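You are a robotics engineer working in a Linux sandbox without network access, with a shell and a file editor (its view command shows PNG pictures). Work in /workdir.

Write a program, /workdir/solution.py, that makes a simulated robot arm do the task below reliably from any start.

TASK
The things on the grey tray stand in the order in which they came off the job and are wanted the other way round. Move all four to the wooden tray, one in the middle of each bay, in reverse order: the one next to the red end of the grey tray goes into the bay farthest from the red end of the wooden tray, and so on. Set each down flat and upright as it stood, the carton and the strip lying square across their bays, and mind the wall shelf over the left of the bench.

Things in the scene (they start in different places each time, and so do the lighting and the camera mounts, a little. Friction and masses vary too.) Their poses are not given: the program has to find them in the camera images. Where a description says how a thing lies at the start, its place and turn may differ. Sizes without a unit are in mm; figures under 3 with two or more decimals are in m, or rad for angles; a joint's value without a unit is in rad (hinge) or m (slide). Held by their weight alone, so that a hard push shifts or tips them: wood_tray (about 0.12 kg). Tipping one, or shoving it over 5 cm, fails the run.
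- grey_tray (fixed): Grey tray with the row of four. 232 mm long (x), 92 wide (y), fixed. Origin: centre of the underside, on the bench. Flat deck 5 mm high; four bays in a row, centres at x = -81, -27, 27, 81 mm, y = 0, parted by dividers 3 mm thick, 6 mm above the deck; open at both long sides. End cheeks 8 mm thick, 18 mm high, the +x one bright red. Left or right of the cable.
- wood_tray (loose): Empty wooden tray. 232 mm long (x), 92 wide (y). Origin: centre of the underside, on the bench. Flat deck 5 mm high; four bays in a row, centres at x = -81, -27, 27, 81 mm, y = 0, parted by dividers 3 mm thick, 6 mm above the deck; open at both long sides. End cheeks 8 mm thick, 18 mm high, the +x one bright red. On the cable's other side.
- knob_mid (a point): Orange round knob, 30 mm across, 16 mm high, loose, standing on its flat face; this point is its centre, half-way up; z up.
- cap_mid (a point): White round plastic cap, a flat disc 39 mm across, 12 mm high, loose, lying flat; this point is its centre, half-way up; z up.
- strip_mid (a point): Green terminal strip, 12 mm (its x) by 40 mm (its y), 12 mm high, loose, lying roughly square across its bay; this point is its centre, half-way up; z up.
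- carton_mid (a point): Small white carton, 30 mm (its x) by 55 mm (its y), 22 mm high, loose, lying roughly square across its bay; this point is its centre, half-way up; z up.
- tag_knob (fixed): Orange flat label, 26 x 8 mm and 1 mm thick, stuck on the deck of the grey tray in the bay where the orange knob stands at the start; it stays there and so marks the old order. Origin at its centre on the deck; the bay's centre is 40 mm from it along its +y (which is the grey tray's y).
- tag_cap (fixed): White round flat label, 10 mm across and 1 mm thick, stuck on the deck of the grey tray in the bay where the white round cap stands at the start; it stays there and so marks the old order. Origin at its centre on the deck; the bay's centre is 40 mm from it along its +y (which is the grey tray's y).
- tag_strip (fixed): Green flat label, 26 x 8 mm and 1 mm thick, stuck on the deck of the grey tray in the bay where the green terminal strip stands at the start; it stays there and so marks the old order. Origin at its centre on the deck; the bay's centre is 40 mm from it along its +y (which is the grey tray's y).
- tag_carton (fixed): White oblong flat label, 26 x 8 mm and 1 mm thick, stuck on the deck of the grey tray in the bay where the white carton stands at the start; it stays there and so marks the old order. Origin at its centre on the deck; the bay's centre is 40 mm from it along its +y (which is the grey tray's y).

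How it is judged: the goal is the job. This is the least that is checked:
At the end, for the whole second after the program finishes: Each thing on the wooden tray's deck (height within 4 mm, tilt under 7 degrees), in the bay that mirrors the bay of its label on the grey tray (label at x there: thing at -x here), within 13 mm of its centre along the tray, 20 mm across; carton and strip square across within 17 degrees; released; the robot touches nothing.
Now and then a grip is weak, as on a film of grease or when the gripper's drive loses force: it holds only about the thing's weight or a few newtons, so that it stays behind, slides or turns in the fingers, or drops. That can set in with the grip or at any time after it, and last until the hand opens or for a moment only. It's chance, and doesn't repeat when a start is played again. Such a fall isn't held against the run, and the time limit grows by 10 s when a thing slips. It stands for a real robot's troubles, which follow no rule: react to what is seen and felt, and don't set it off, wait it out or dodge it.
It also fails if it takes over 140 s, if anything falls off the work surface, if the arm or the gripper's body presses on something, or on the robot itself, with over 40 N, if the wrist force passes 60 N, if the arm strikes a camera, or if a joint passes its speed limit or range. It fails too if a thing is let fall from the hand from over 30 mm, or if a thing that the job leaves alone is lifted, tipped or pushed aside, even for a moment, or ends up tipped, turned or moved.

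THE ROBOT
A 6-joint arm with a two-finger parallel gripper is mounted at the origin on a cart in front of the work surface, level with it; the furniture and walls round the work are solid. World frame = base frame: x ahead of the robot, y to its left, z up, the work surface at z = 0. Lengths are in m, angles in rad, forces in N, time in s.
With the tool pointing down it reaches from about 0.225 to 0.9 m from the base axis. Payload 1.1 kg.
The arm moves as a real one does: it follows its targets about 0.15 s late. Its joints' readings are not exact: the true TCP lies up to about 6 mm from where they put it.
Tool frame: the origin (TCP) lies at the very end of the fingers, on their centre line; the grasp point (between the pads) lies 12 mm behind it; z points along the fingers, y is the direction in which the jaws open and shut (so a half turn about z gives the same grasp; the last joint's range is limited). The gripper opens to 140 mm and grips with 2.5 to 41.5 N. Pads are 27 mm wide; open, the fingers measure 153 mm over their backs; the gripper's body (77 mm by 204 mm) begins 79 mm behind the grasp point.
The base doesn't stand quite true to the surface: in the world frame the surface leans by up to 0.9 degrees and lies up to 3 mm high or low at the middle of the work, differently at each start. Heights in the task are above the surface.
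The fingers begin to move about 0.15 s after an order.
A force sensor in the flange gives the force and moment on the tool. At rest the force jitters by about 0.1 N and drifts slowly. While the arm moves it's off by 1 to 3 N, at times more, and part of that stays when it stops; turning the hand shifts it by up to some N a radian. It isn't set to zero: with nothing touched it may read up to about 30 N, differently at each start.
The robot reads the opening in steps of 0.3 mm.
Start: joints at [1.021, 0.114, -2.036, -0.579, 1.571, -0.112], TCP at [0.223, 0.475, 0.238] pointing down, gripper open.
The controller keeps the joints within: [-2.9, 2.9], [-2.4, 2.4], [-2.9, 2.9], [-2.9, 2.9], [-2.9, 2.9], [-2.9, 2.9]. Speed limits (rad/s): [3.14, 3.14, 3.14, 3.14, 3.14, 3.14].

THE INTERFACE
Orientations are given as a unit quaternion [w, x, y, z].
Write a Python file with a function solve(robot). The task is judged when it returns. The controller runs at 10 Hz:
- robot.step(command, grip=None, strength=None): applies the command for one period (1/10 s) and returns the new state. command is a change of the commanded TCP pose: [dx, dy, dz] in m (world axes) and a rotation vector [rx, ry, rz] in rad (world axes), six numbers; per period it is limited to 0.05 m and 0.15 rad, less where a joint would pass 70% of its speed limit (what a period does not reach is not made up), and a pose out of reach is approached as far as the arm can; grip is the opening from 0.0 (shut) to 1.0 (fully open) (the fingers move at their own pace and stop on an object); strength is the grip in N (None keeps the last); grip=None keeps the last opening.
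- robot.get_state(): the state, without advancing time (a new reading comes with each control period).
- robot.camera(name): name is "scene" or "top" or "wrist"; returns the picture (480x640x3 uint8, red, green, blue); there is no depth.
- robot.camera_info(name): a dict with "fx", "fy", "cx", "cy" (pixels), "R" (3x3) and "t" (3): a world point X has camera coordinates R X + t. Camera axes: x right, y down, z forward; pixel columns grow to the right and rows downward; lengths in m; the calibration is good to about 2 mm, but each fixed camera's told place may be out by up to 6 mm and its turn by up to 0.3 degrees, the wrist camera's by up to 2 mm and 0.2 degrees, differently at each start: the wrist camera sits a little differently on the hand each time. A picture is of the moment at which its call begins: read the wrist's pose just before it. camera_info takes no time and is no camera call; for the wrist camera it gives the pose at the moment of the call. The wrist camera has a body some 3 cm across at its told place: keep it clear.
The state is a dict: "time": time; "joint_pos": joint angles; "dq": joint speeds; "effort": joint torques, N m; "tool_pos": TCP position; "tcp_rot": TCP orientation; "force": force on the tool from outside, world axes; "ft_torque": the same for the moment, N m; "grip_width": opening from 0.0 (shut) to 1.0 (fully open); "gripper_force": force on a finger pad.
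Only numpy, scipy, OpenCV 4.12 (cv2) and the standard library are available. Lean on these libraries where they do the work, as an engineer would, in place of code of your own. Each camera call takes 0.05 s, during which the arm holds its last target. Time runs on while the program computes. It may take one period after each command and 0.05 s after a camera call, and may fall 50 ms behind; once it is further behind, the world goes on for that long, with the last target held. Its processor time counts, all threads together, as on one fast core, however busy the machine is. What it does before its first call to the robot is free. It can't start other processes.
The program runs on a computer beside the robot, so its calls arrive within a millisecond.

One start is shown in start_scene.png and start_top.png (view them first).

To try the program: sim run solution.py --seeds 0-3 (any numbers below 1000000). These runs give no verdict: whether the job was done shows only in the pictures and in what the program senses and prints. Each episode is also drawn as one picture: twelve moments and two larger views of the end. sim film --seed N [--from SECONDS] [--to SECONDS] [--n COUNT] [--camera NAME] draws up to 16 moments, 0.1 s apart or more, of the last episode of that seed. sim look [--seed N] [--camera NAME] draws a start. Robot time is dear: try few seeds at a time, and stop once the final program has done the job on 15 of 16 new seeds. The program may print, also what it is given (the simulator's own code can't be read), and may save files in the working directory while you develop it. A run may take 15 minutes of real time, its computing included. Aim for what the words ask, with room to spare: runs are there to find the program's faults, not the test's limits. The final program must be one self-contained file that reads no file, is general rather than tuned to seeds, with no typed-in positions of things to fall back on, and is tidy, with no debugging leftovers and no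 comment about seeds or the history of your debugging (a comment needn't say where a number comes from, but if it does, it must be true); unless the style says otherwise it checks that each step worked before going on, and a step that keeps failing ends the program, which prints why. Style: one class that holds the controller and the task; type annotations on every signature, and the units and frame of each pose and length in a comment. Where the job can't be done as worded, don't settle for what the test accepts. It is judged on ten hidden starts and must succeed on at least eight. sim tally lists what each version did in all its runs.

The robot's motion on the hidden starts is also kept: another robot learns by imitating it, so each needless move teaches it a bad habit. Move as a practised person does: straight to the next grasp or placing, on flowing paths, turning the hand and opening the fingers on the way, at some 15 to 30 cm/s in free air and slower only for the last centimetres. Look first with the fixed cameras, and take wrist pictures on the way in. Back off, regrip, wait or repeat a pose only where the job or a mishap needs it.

View /workdir/start_scene.png

View /workdir/start_top.png

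```bash
cd /workdir; ls -la; sim --help; sim run --help; sim look --help; sim film --help; python3 -V; nproc
```

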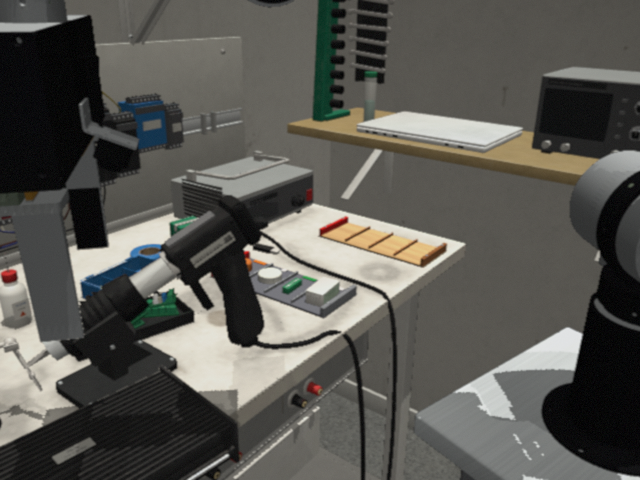

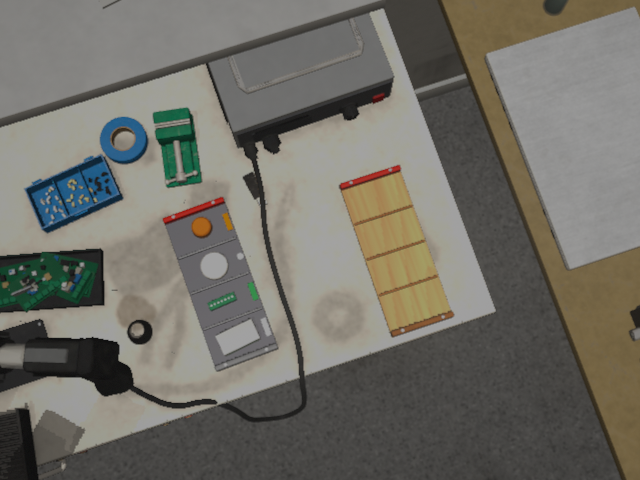

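```text
total 792
drwxr-xr-x  3 agent agent   4096 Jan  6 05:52 .
drwxr-xr-x 23 root  root    4096 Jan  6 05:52 ..
drwxr-xr-x  2 agent agent   4096 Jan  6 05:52 pics
-rw-r--r--  1 agent agent 450951 Jan  1  1970 start_scene.png
-rw-r--r--  1 agent agent 341868 Jan  1  1970 start_top.png
usage: sim [-h] {run,look,film,tally} ...

positional arguments:
  {run,look,film,tally}

options:
  -h, --help            show this help message and exit
usage: sim run [-h] [--seeds SEEDS] [--film] program

positional arguments:
  program

options:
  -h, --help     show this help message and exit
  --seeds SEEDS
  --film
usage: sim look [-h] [--seed SEED] [--camera CAMERA]

options:
  -h, --help       show this help message and exit
  --seed SEED
  --camera CAMERA
usage: sim film [-h] [--seed SEED] [--from START] [--to STOP] [--n N]
                [--camera CAMERA]

options:
  -h, --help       show this help message and exit
  --seed SEED
  --from START
  --to STOP
  --n N
  --camera CAMERA
Python 3.13.15
4
```

```bash
cd /workdir; cat > probe.py <<'E'
import numpy as np, cv2, pickle, os, time
def solve(robot):
    s=robot.get_state(); print(s)
    d={'s':s}
    for c in ['top','scene','wrist']:
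        i=robot.camera_info(c); im=robot.camera(c); d[c]=(i,im)
        R=np.array(i['R']);t=np.array(i['t'])
        print(c,i['fx'],i['cx'],i['cy'],np.round(-R.T@t,4),np.round(R,3).tolist())
    os.makedirs('d',exist_ok=True)
    n=len([f for f in os.listdir('d') if f.startswith('start')])
    pickle.dump(d,open(f'd/start_{time.time():.3f}.pkl','wb'))
E
sim run probe.py --seeds 0-1; ls pics d; sim look --seed 2 --camera top;  sim tally
```

```text
seed 0: ran (1.45 s)
  peaks (forces smoothed over 0.04 s; joint_speed as a share of its limit): {'wrist_N': 0.02, 'joint_speed': 0.0}
  printed:
    {'time': 0.0, 'joint_pos': array([ 1.02097808,  0.11380344, -2.03692813, -0.57775143,  1.57080385,
           -0.1120628 ]), 'dq': array([ 0.00044548, -0.00031204, -0.00029783, -0.00030012, -0.00019832,
            0.00041066]), 'effort': array([-3.45704689e-02, -1.48198449e+01,  1.01653829e+01, -2.13939824e+00,
           -5.78741389e-03,  1.91727372e-03]), 'tool_pos': array([0.2221776 , 0.47483136, 0.23774682]), 'tcp_rot': array([ 4.75938638e-04,  8.43773056e-01,  5.36699020e-01, -9.82730356e-04]), 'force': array([  3.48721669,   6.47905115, -10.83816077]), 'ft_torque': array([ 0.15358515, -0.20038966, -0.06918602]), 'gripper_force': 0.0, 'grip_width': 0.9991692924663422}
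    top 953.0646365988192 318.09872861512804 233.16951589269294 [ 0.3199 -0.0213  1.3396] [[0.003, -1.0, -0.006], [-0.983, -0.001, -0.183], [0.183, 0.006, -0.983]]
    scene 584.2588991227384 327.0478993329272 232.30393608209366 [-0.1904  0.5505  0.4412] [[-0.649, -0.76, -0.032], [-0.28, 0.277, -0.919], [0.708, -0.587, -0.393]]
    wrist 421.9285367233426 322.55611390431045 237.4156813383453 [0.2455 0.5492 0.4106] [[0.905, -0.425, 0.0], [-0.41, -0.873, 0.265], [-0.112, -0.24, -0.964]]
seed 1: ran (1.45 s)
  peaks (forces smoothed over 0.04 s; joint_speed as a share of its limit): {'wrist_N': 0.02, 'joint_speed': 0.0}
  printed:
    {'time': 0.0, 'joint_pos': array([ 1.02101454,  0.11448349, -2.03697938, -0.57777936,  1.57081592,
           -0.11198541]), 'dq': array([-9.81496742e-05,  8.20146651e-05, -5.92285468e-04, -4.07483227e-05,
            1.31773200e-04,  2.65271555e-04]), 'effort': array([-1.53207601e-01, -1.26815590e+01,  1.02533471e+01, -2.15028049e+00,
           -5.56630665e-03,  4.44196884e-03]), 'tool_pos': array([0.22214664, 0.47482257, 0.23737269]), 'tcp_rot': array([ 6.24975080e-04,  8.43783667e-01,  5.36681507e-01, -1.30133361e-03]), 'force': array([ 0.90312388, -6.33593493, -2.79906349]), 'ft_torque': array([-0.05659314,  0.03392796, -0.07746243]), 'gripper_force': 0.0, 'grip_width': 0.9991692924663422}
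    top 953.0646365988192 318.09872861512804 233.16951589269294 [ 0.3359 -0.0198  1.3349] [[-0.019, -1.0, 0.005], [-0.989, 0.018, -0.147], [0.147, -0.007, -0.989]]
    scene 584.2588991227384 327.0478993329272 232.30393608209366 [-0.1688  0.5729  0.4445] [[-0.62, -0.785, 0.003], [-0.315, 0.245, -0.917], [0.719, -0.569, -0.399]]
    wrist 421.9285367233426 322.55611390431045 237.4156813383453 [0.2456 0.5493 0.4102] [[0.905, -0.425, 0.0], [-0.41, -0.873, 0.266], [-0.113, -0.241, -0.964]]
2 run
d:
start_1799214786.980.pkl
start_1799214787.245.pkl

pics:
picture: /workdir/pics/look_1.png
version 1, probe.py: 2 runs, on seeds 0-1; peak wrist force 0 N, highest fall 0 mm, largest shift of a thing to be left alone 0 mm
The program as it stands hasn't run.
```

```bash
cd /workdir; sim run probe.py --seeds 2-11 | grep -E "seed|top"; cat > mont.py <<'E'
import pickle,glob,cv2,numpy as np
fs=sorted(glob.glob('d/start_*.pkl'))
for c in ['top','scene','wrist']:
    ims=[pickle.load(open(f,'rb'))[c][1][:,:,::-1] for f in fs]
    for k in range(2):
        a=ims[k*6:k*6+6]
        cv2.imwrite(f'pics/m_{c}{k}.png',np.vstack([np.hstack(a[:3]),np.hstack(a[3:])]))
E
python3 mont.py; ls d pics
```

View /workdir/pics/m_top0.png

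View /workdir/pics/m_top1.png

View /workdir/pics/m_scene0.png

View /workdir/pics/m_wrist0.png

```text
seed 2: ran (1.45 s)
    top 953.0646365988192 318.09872861512804 233.16951589269294 [ 0.302  -0.0425  1.3599] [[-0.029, -0.999, -0.018], [-0.983, 0.032, -0.181], [0.181, 0.013, -0.983]]
seed 3: ran (1.45 s)
    top 953.0646365988192 318.09872861512804 233.16951589269294 [ 0.3007 -0.0346  1.3502] [[-0.012, -1.0, -0.009], [-0.983, 0.014, -0.181], [0.181, 0.007, -0.983]]
seed 4: ran (1.45 s)
    top 953.0646365988192 318.09872861512804 233.16951589269294 [ 0.3332 -0.0191  1.3338] [[-0.032, -0.999, 0.006], [-0.984, 0.031, -0.177], [0.176, -0.012, -0.984]]
seed 5: ran (1.45 s)
    top 953.0646365988192 318.09872861512804 233.16951589269294 [ 0.2963 -0.04    1.3581] [[-0.02, -1.0, -0.012], [-0.982, 0.022, -0.19], [0.19, 0.008, -0.982]]
seed 6: ran (1.45 s)
    top 953.0646365988192 318.09872861512804 233.16951589269294 [ 0.3182 -0.0447  1.3648] [[0.024, -1.0, -0.004], [-0.986, -0.023, -0.165], [0.164, 0.007, -0.986]]
seed 7: ran (1.45 s)
    top 953.0646365988192 318.09872861512804 233.16951589269294 [ 0.3113 -0.0281  1.3289] [[-0.016, -1.0, 0.013], [-0.985, 0.013, -0.174], [0.174, -0.015, -0.985]]
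seed 8: ran (1.45 s)
    top 953.0646365988192 318.09872861512804 233.16951589269294 [ 0.3018 -0.0143  1.3518] [[-0.028, -1.0, 0.011], [-0.982, 0.026, -0.189], [0.189, -0.016, -0.982]]
seed 9: ran (1.45 s)
    top 953.0646365988192 318.09872861512804 233.16951589269294 [ 0.3072 -0.02    1.3579] [[0.01, -1.0, -0.006], [-0.983, -0.009, -0.184], [0.184, 0.008, -0.983]]
seed 10: ran (1.45 s)
    top 953.0646365988192 318.09872861512804 233.16951589269294 [ 0.3224 -0.0339  1.3666] [[-0.029, -1.0, 0.004], [-0.986, 0.028, -0.166], [0.166, -0.009, -0.986]]
seed 11: ran (1.45 s)
    top 953.0646365988192 318.09872861512804 233.16951589269294 [ 0.2891 -0.0174  1.326 ] [[0.017, -1.0, 0.007], [-0.978, -0.018, -0.206], [0.206, -0.004, -0.979]]
d:
start_1799214786.980.pkl
start_1799214787.245.pkl
start_1799214804.190.pkl
start_1799214805.175.pkl
start_1799214805.958.pkl
start_1799214806.561.pkl
start_1799214808.847.pkl
start_1799214810.851.pkl
start_1799214811.256.pkl
start_1799214812.079.pkl
start_1799214813.346.pkl
start_1799214815.544.pkl

pics:
look_1.png
m_scene0.png
m_scene1.png
m_top0.png
m_top1.png
m_wrist0.png
m_wrist1.png
```

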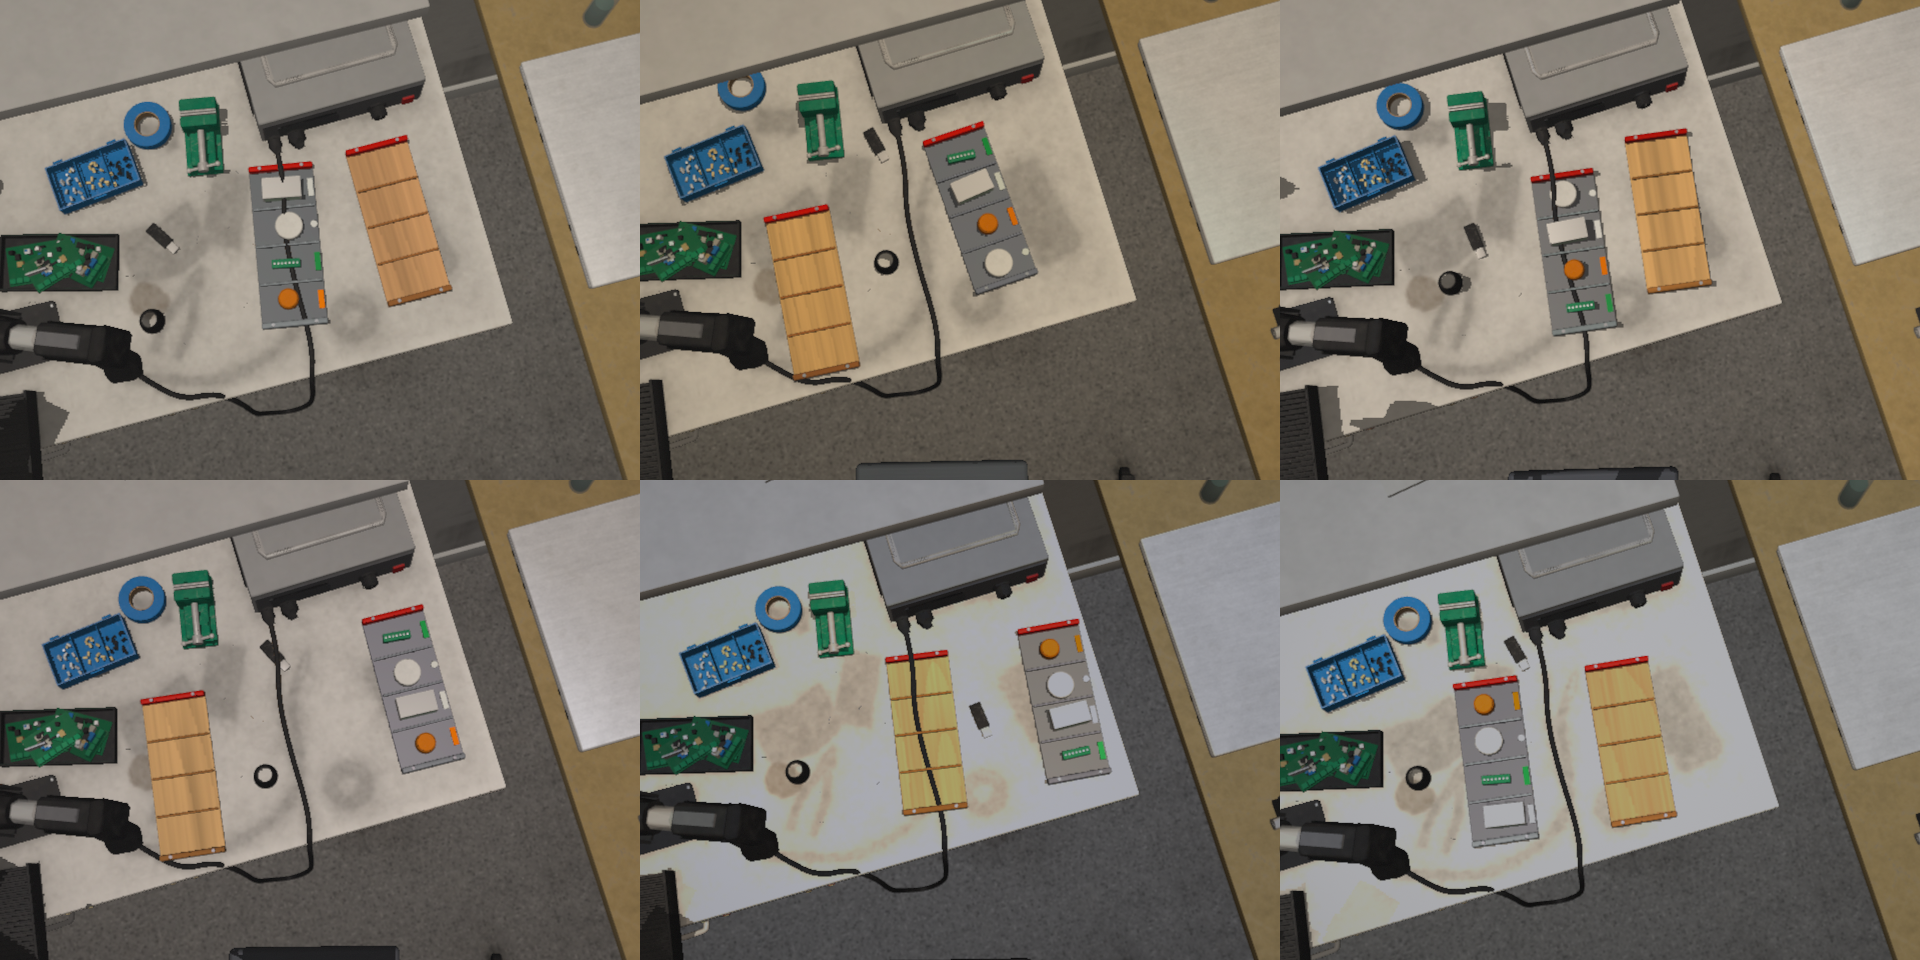

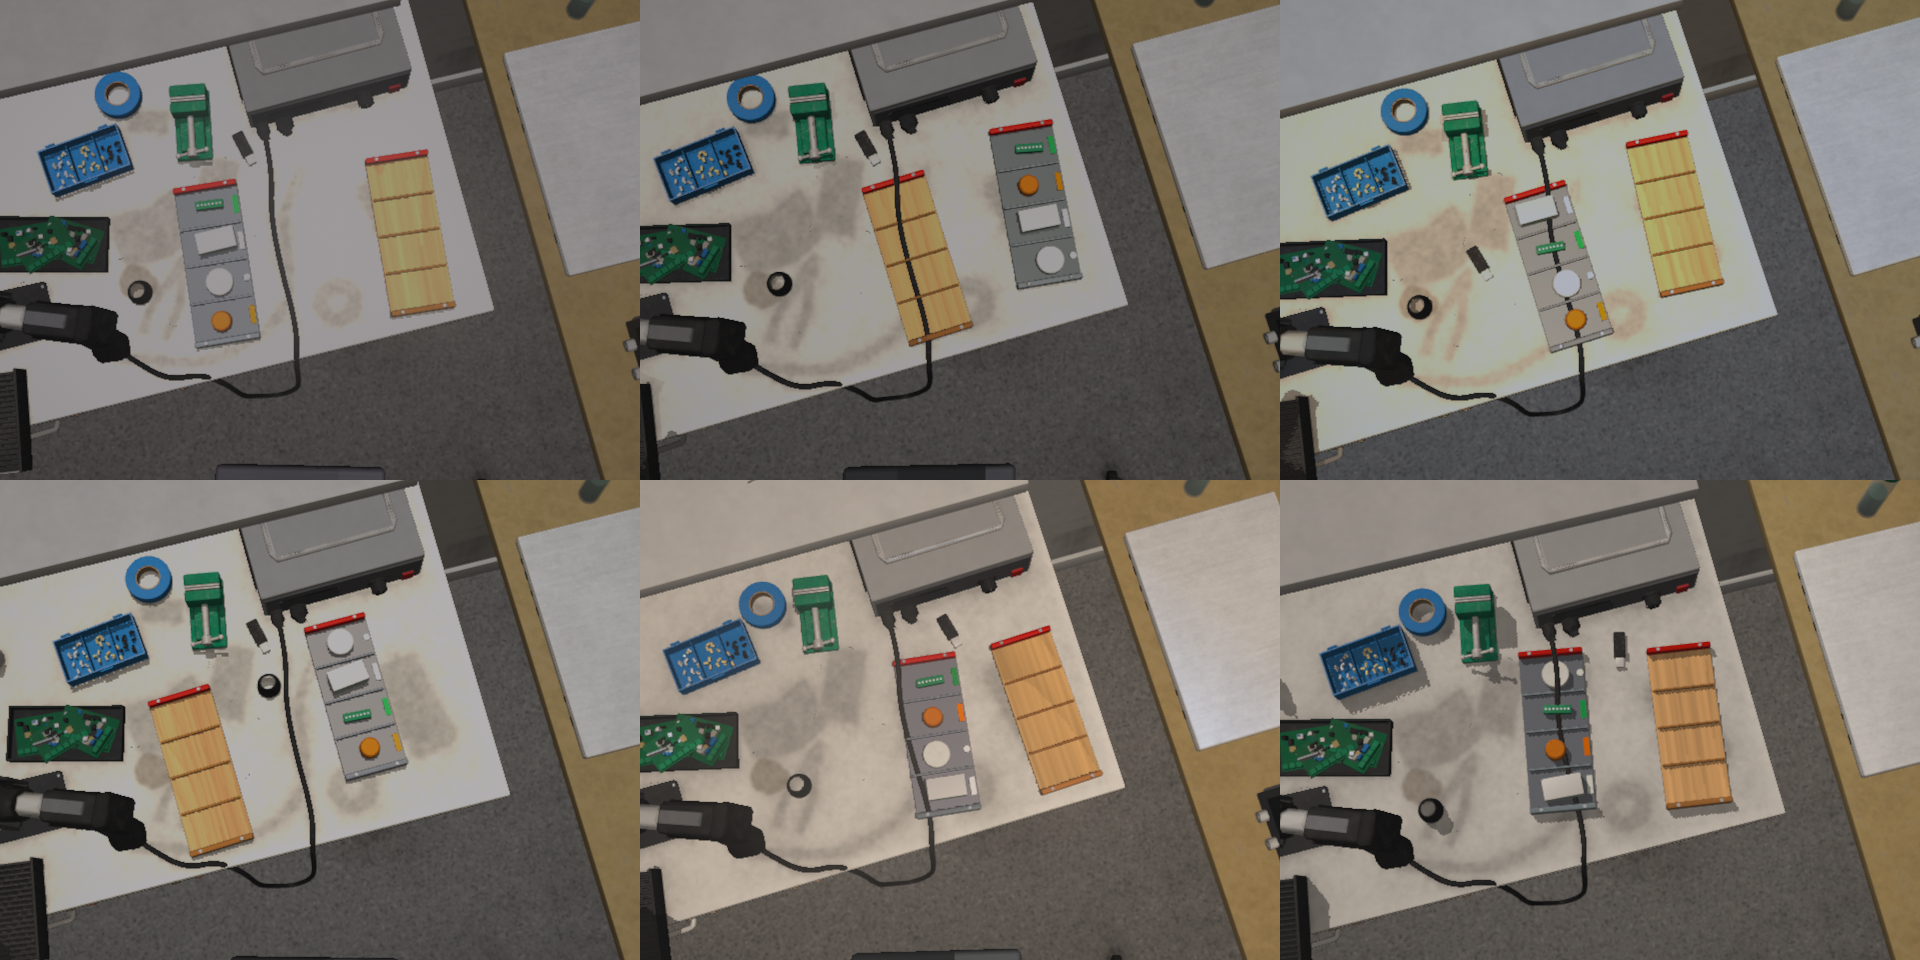

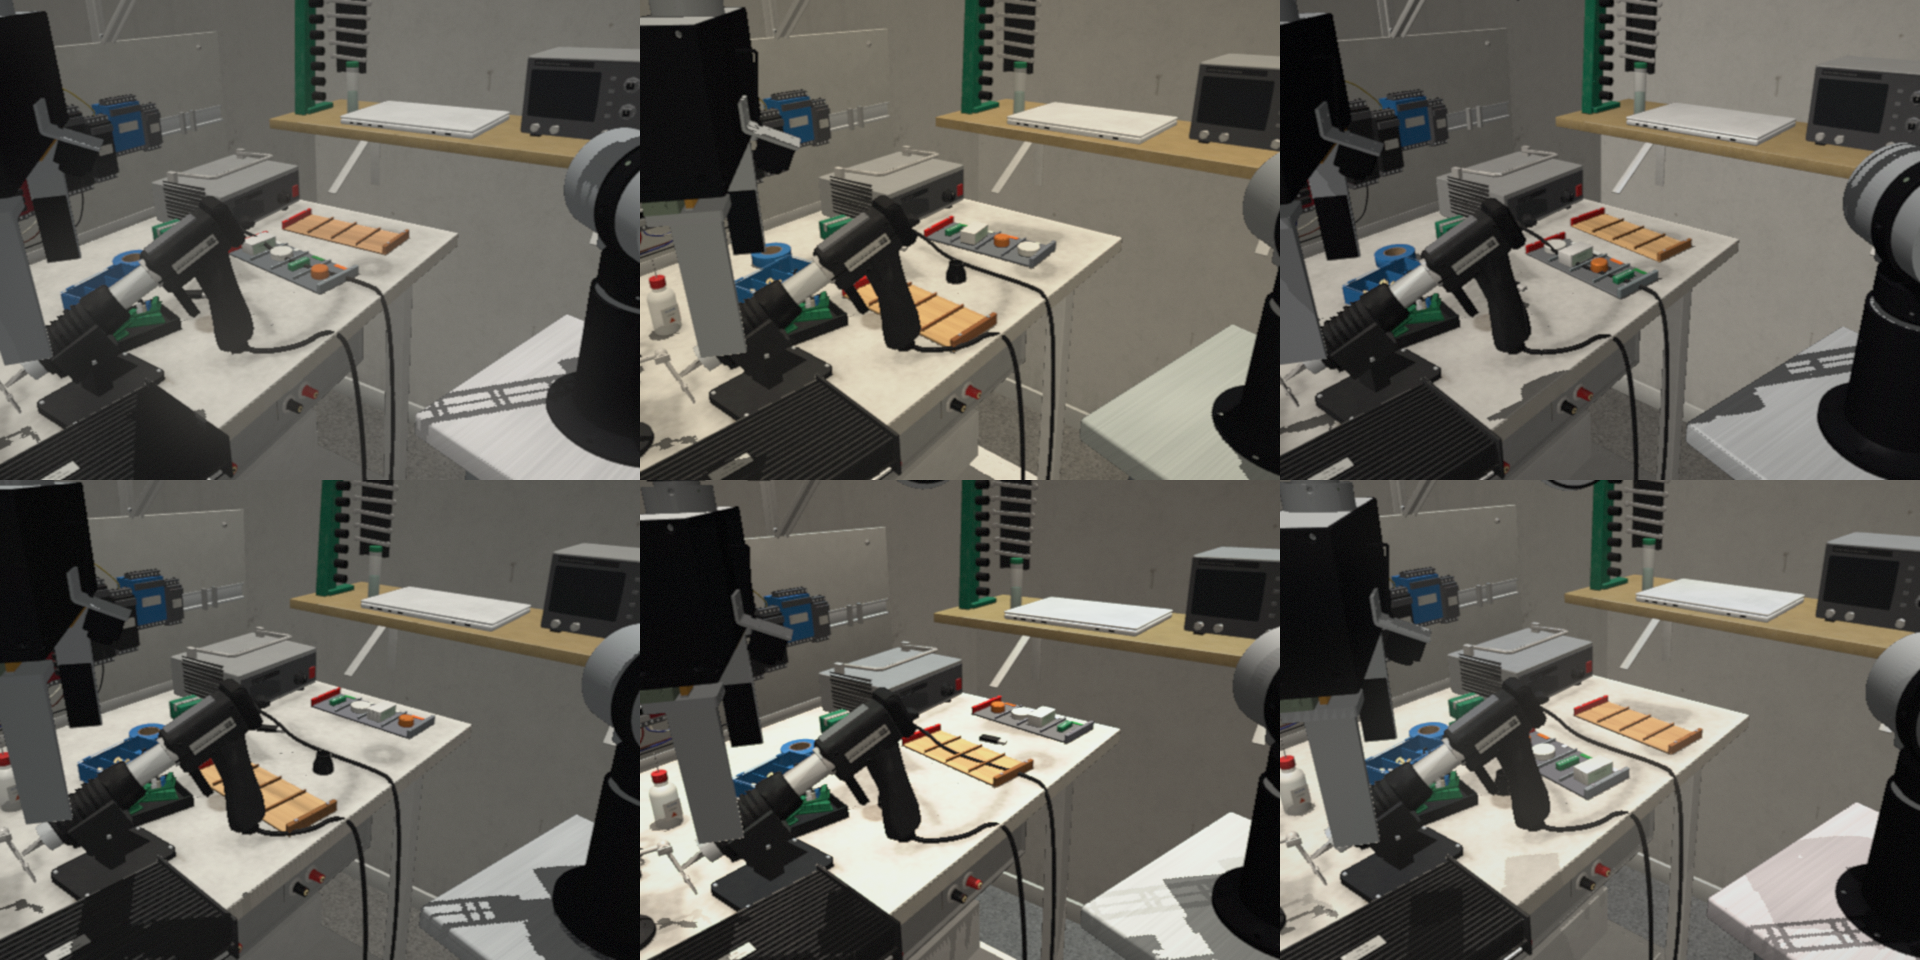

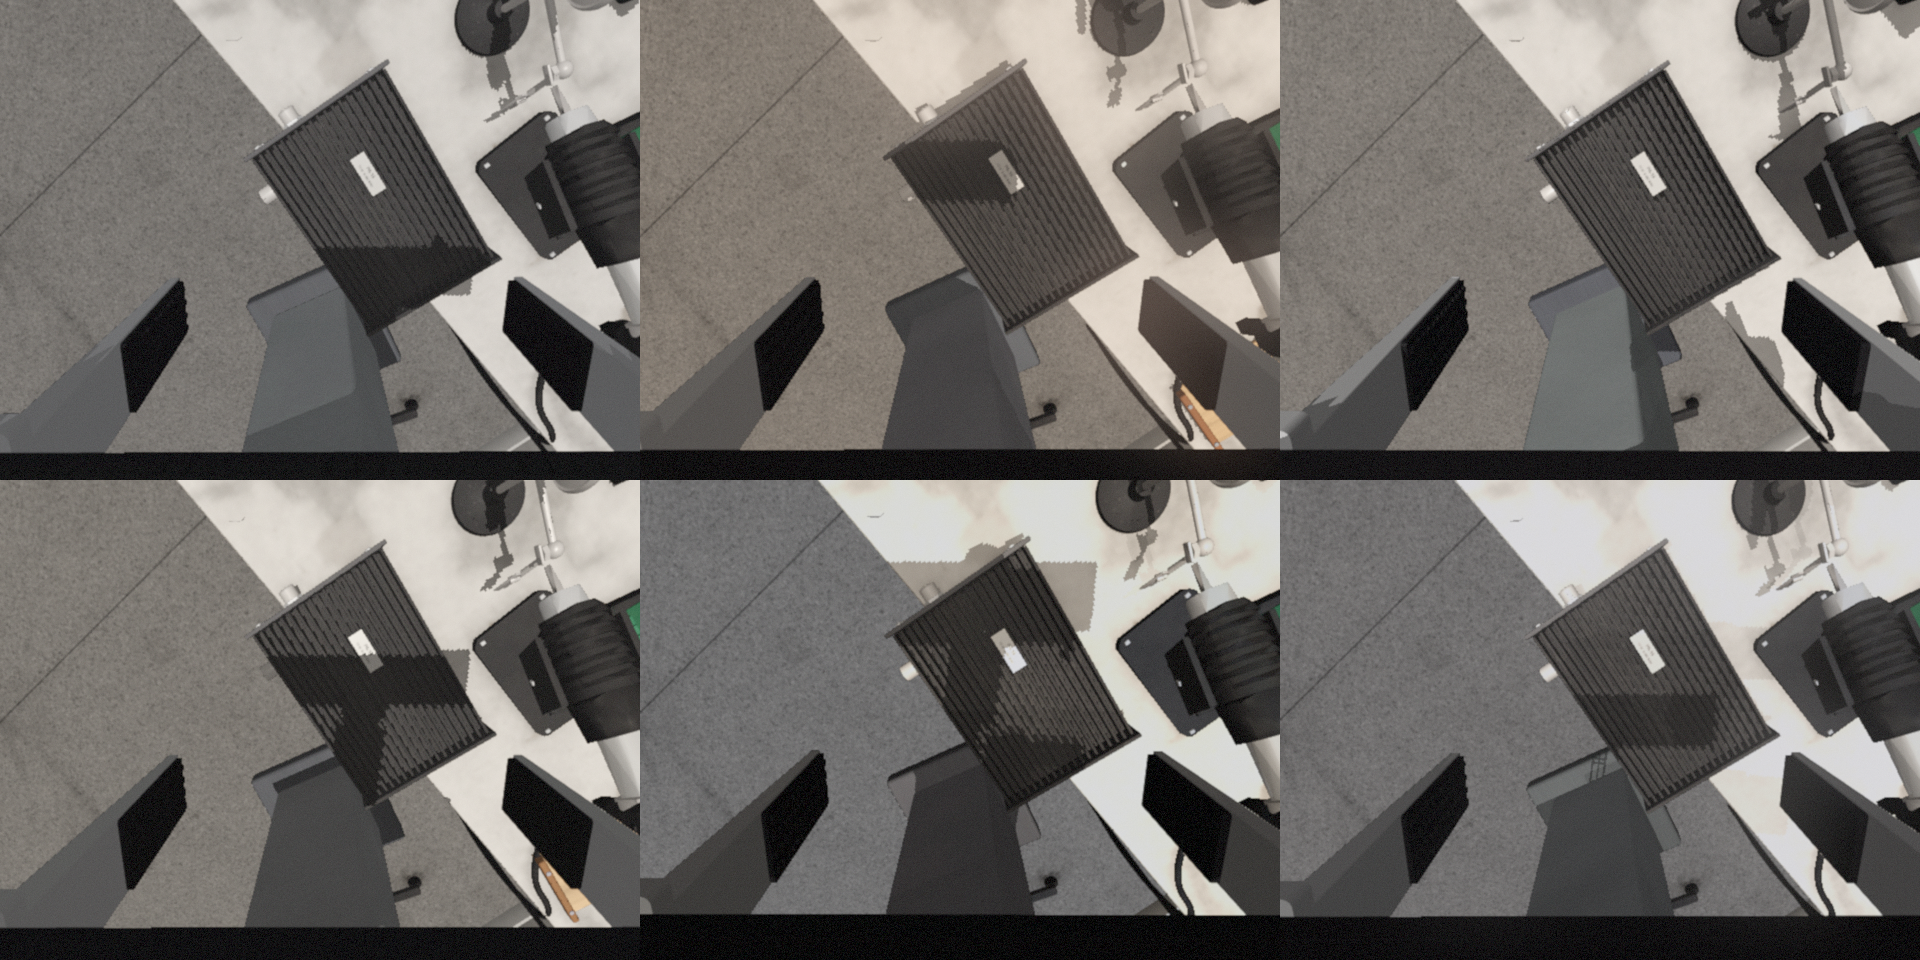

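```bash
cd /workdir; cat > u.py <<'E'
import pickle,glob,cv2,numpy as np
fs=sorted(glob.glob('d/start_*.pkl'))
D=[pickle.load(open(f,'rb')) for f in fs]
def ray(i,uv):
    R=np.array(i['R']);t=np.array(i['t']);d=R.T@np.array([(uv[0]-i['cx'])/i['fx'],(uv[1]-i['cy'])/i['fy'],1]);return -R.T@t,d/np.linalg.norm(d)
def onz(i,uv,z):
    o,d=ray(i,uv);return o+d*(z-o[2])/d[2]
def tri(*a):
    A=0;b=0
    for i,uv in a:
        o,d=ray(i,uv);M=np.eye(3)-np.outer(d,d);A=A+M;b=b+M@o
    return np.linalg.solve(A,b)
def proj(i,X):
    c=np.array(X)@np.array(i['R']).T+i['t'];return np.stack([c[...,0]/c[...,2]*i['fx']+i['cx'],c[...,1]/c[...,2]*i['fy']+i['cy']],-1)
E
python3 -c "
from u import *
d=D[3]
print(d['top'][0].keys())
for c in ['top','scene']:
    cv2.imwrite(f'pics/b_{c}.png',cv2.resize((255*(d[c][1][:,:,::-1]/255)**0.7).astype('u1'),None,fx=2.5,fy=2.5,interpolation=cv2.INTER_CUBIC))
"; sim look --seed 3 --camera xx
```

View /workdir/pics/b_top.png

View /workdir/pics/b_scene.png

```text
dict_keys(['fx', 'fy', 'cx', 'cy', 'R', 't'])
refused: cameras: scene, top, wrist
```

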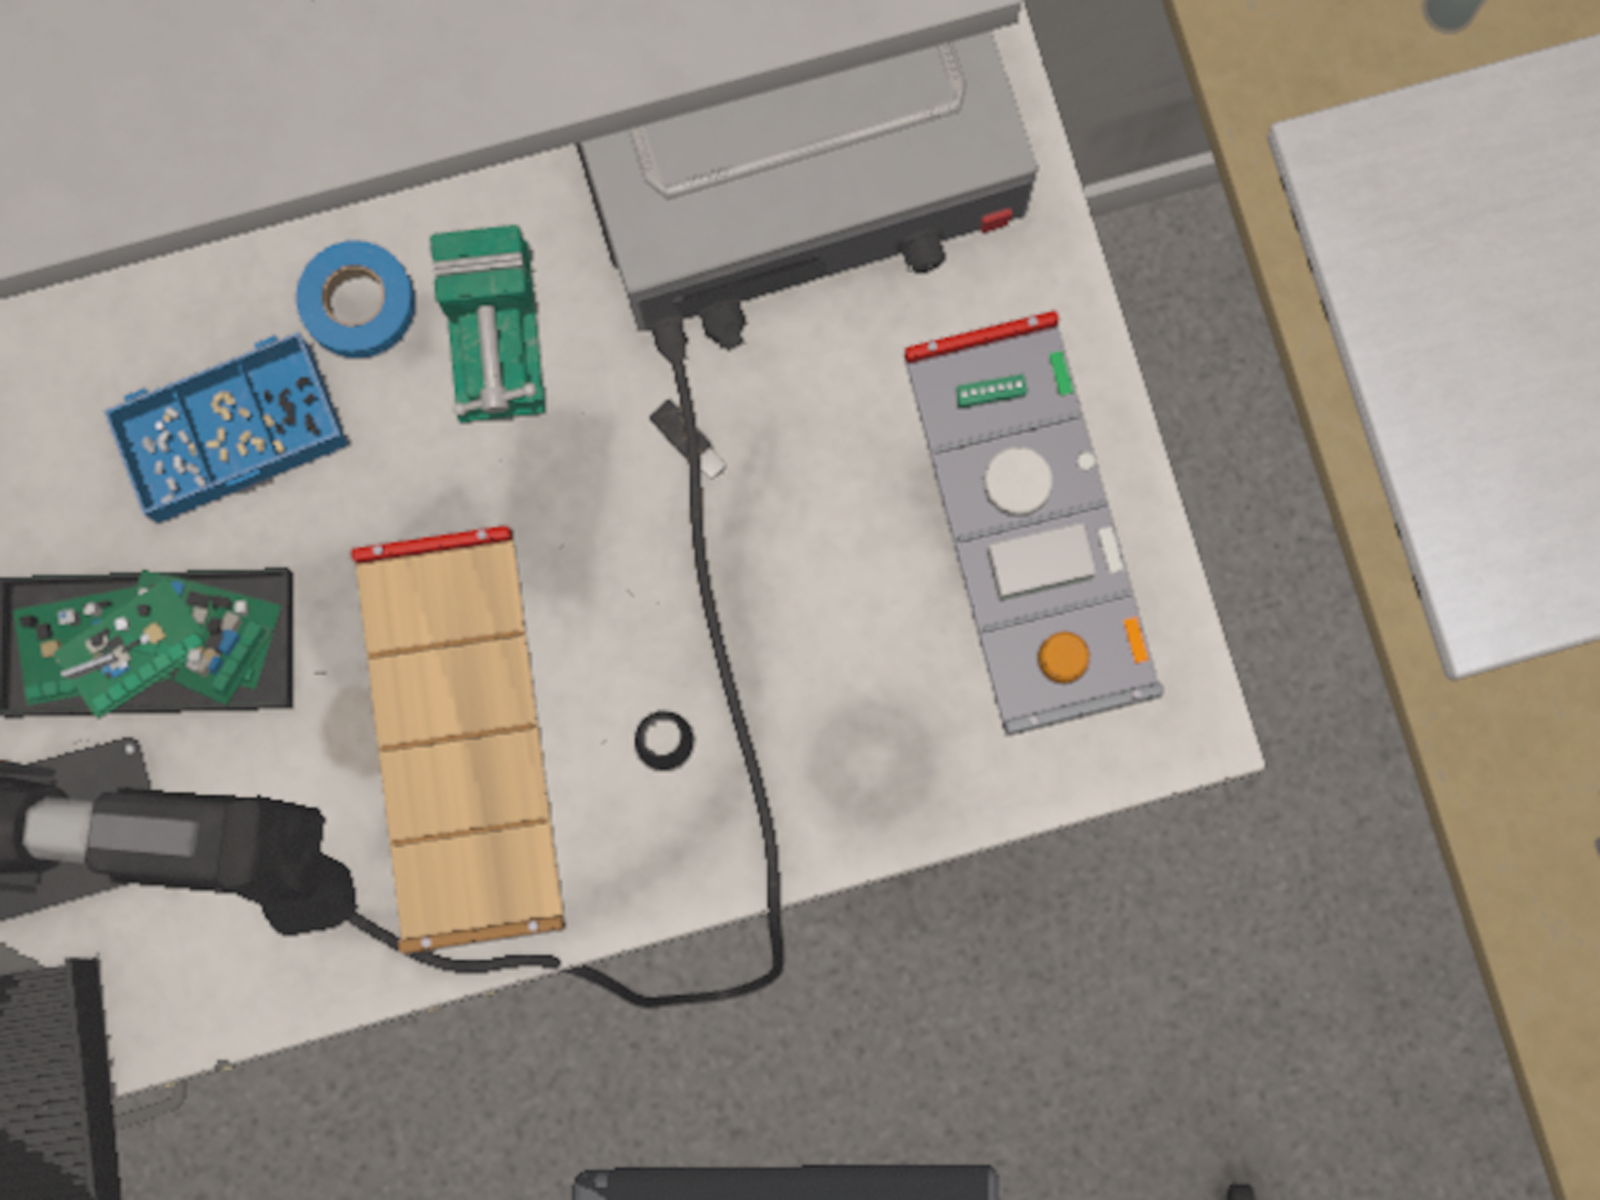

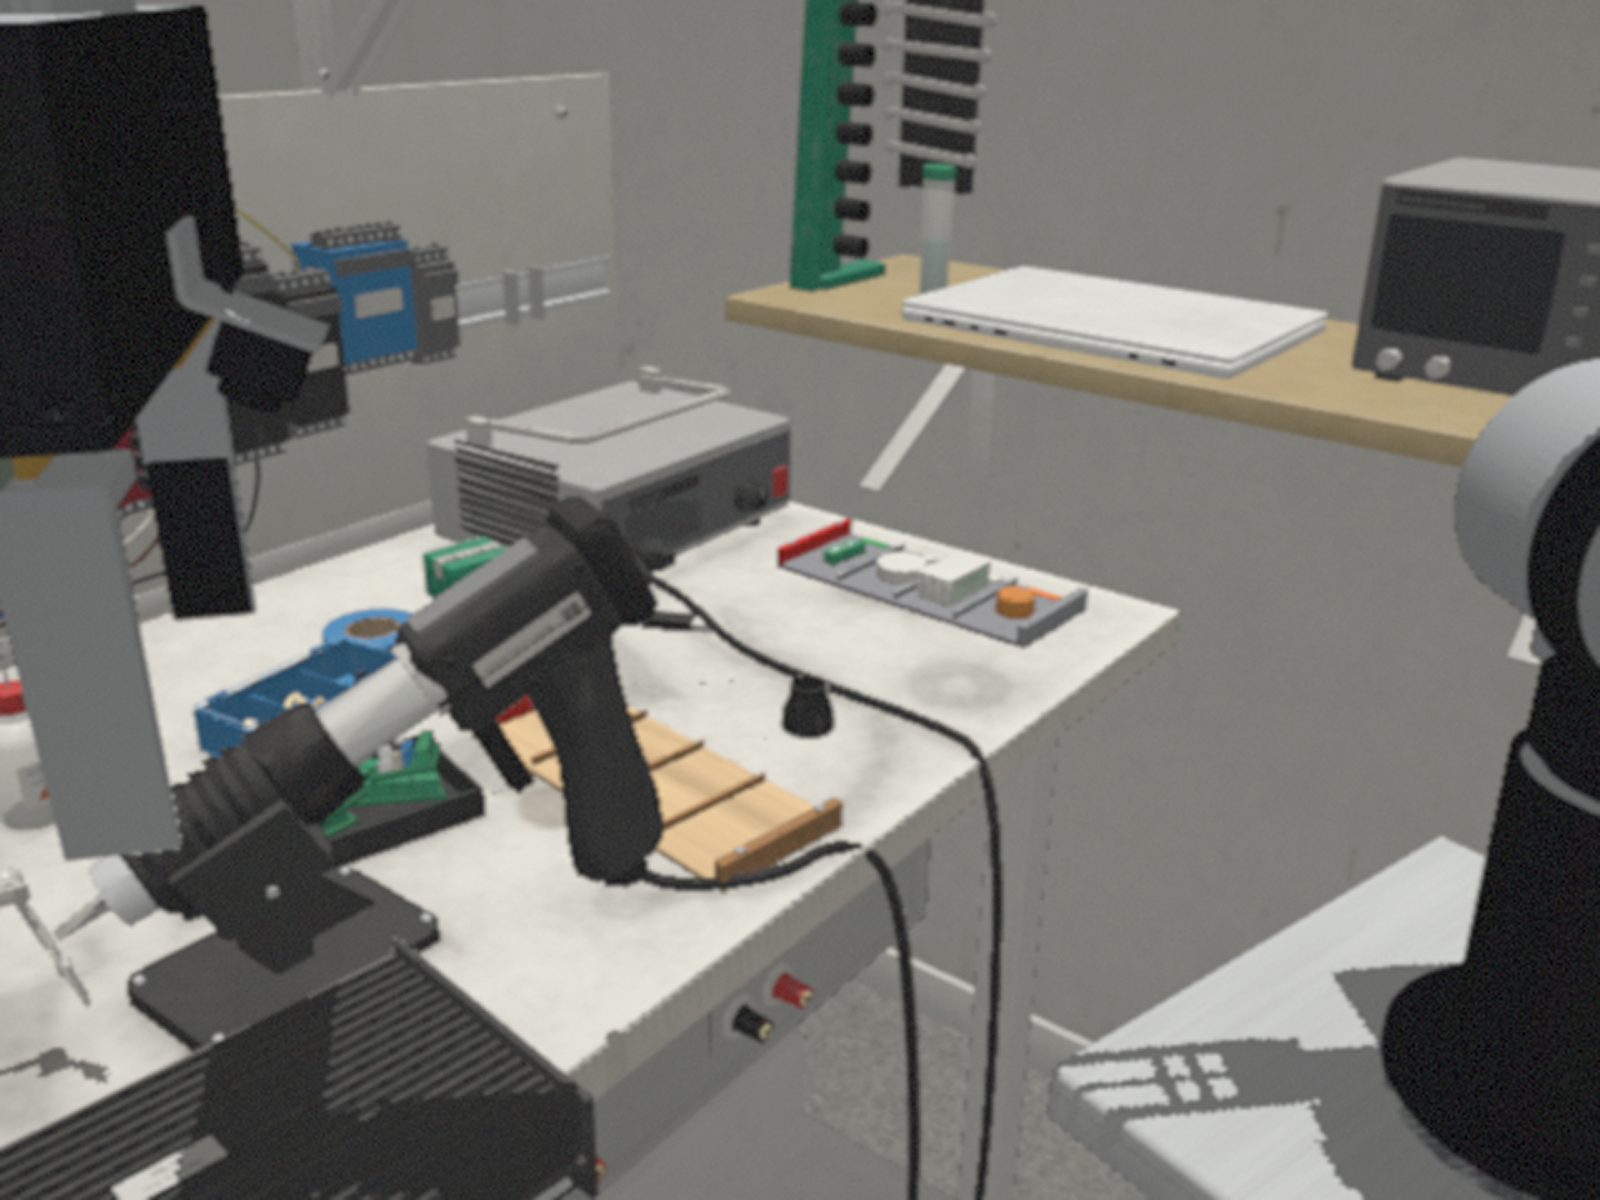

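```bash
cd /workdir; python3 -c "
from u import *
np.set_printoptions(precision=3,suppress=True)
d=D[3];T=d['top'][0];S=d['scene'][0]
f=lambda p:(np.array(p)+.5)/2.5-.5
def t(n,a,b):
    X=tri((T,f(a)),(S,f(b)));print(n,X,proj(T,X)*2.5-a,proj(S,X)*2.5-b)
t('gun top',(275,835),(575,500))
t('gun rear',(322,835),(650,590))
t('handle bot',(350,910),(645,875))
t('gun front',(90,825),(405,635))
t('psu corner',(1035,170),(790,420))
t('psu corner l',(635,295),(590,490))
t('laptop',(1272,128),(905,303))
t('laptop',(1455,672),(1230,360))
t('table',(1263,767),(1178,612))
t('black knob',(662,738),(808,680))
t('wood near L',(402,943),(718,865))
for p in [(400,950),(563,925),(355,555),(510,535),(908,355),(1057,320),(1008,730),(1160,695)]: print(onz(T,f(p),.01))
for z in [.3,.4,.5,.6]: print(z,onz(T,f((0,290)),z),onz(T,f((1020,10)),z))
for z in [.2,.23]: print(z,onz(T,f((1170,0)),z),onz(T,f((1560,1200)),z))
for z in [.0]: print(z,onz(T,f((1020,20)),z),onz(S,f((435,525)),z),onz(S,f((150,620)),z))
from scipy.spatial.transform import Rotation as Ro
for d in D[:4]:
  s=d['s'];W=d['wrist'][0];Rt=Ro.from_quat(np.roll(s['tcp_rot'],-1)).as_matrix();R=np.array(W['R'])
  print(Rt.T@(-R.T@W['t']-s['tool_pos']),(R@Rt).ravel())
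print(Rt)
"
```

```text
gun top [0.398 0.236 0.201] [-20.537 -13.125] [22.267  3.778]
gun rear [0.395 0.212 0.152] [1.79  1.063] [-3.811 -1.34 ]
handle bot [0.368 0.231 0.004] [-6.908 -5.345] [7.438 0.54 ]
gun front [0.404 0.333 0.156] [-6.802 -3.898] [6.631 0.805]
psu corner [ 0.765 -0.159  0.092] [-4.471 -3.855] [ 2.371 -0.224]
psu corner l [0.699 0.067 0.091] [-11.64   -8.225] [9.094 1.242]
laptop [ 0.753 -0.274  0.18 ] [-3.913 -3.597] [ 1.769 -0.404]
laptop [ 0.469 -0.352  0.175] [-3.678 -4.212] [ 2.28  -0.673]
table [ 0.442 -0.288 -0.007] [-3.965 -4.568] [ 3.011 -0.466]
black knob [0.46  0.054 0.029] [-6.407 -5.672] [5.816 0.231]
wood near L [0.349 0.2   0.008] [-5.092 -4.275] [5.152 0.171]
[0.343 0.198 0.01 ]
[0.355 0.107 0.01 ]
[0.567 0.228 0.01 ]
[0.578 0.139 0.01 ]
[ 0.682 -0.092  0.01 ]
[ 0.701 -0.179  0.01 ]
[ 0.461 -0.144  0.01 ]
[ 0.48 -0.23  0.01]
0.3 [0.636 0.337 0.3  ] [ 0.766 -0.136  0.3  ]
0.4 [0.604 0.302 0.4  ] [ 0.721 -0.126  0.4  ]
0.5 [0.572 0.266 0.5  ] [ 0.677 -0.116  0.5  ]
0.6 [0.54  0.231 0.6  ] [ 0.633 -0.107  0.6  ]
0.2 [ 0.814 -0.222  0.2  ] [ 0.214 -0.38   0.2  ]
0.23 [ 0.801 -0.217  0.23 ] [ 0.217 -0.371  0.23 ]
0.0 [ 0.892 -0.164  0.   ] [0.942 0.094 0.   ] [0.876 0.345 0.   ]
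[ 0.077 -0.01  -0.173] [-0.001  1.    -0.001 -0.965 -0.001 -0.263 -0.263  0.     0.965]
[ 0.077 -0.01  -0.173] [-0.001  1.    -0.001 -0.965 -0.001 -0.263 -0.263  0.     0.965]
[ 0.077 -0.01  -0.173] [-0.001  1.    -0.001 -0.965 -0.001 -0.263 -0.263  0.     0.965]
[ 0.077 -0.01  -0.173] [-0.001  1.    -0.001 -0.965 -0.001 -0.263 -0.263  0.     0.965]
[[ 0.424  0.906 -0.002]
 [ 0.906 -0.424 -0.002]
 [-0.003 -0.    -1.   ]]
```

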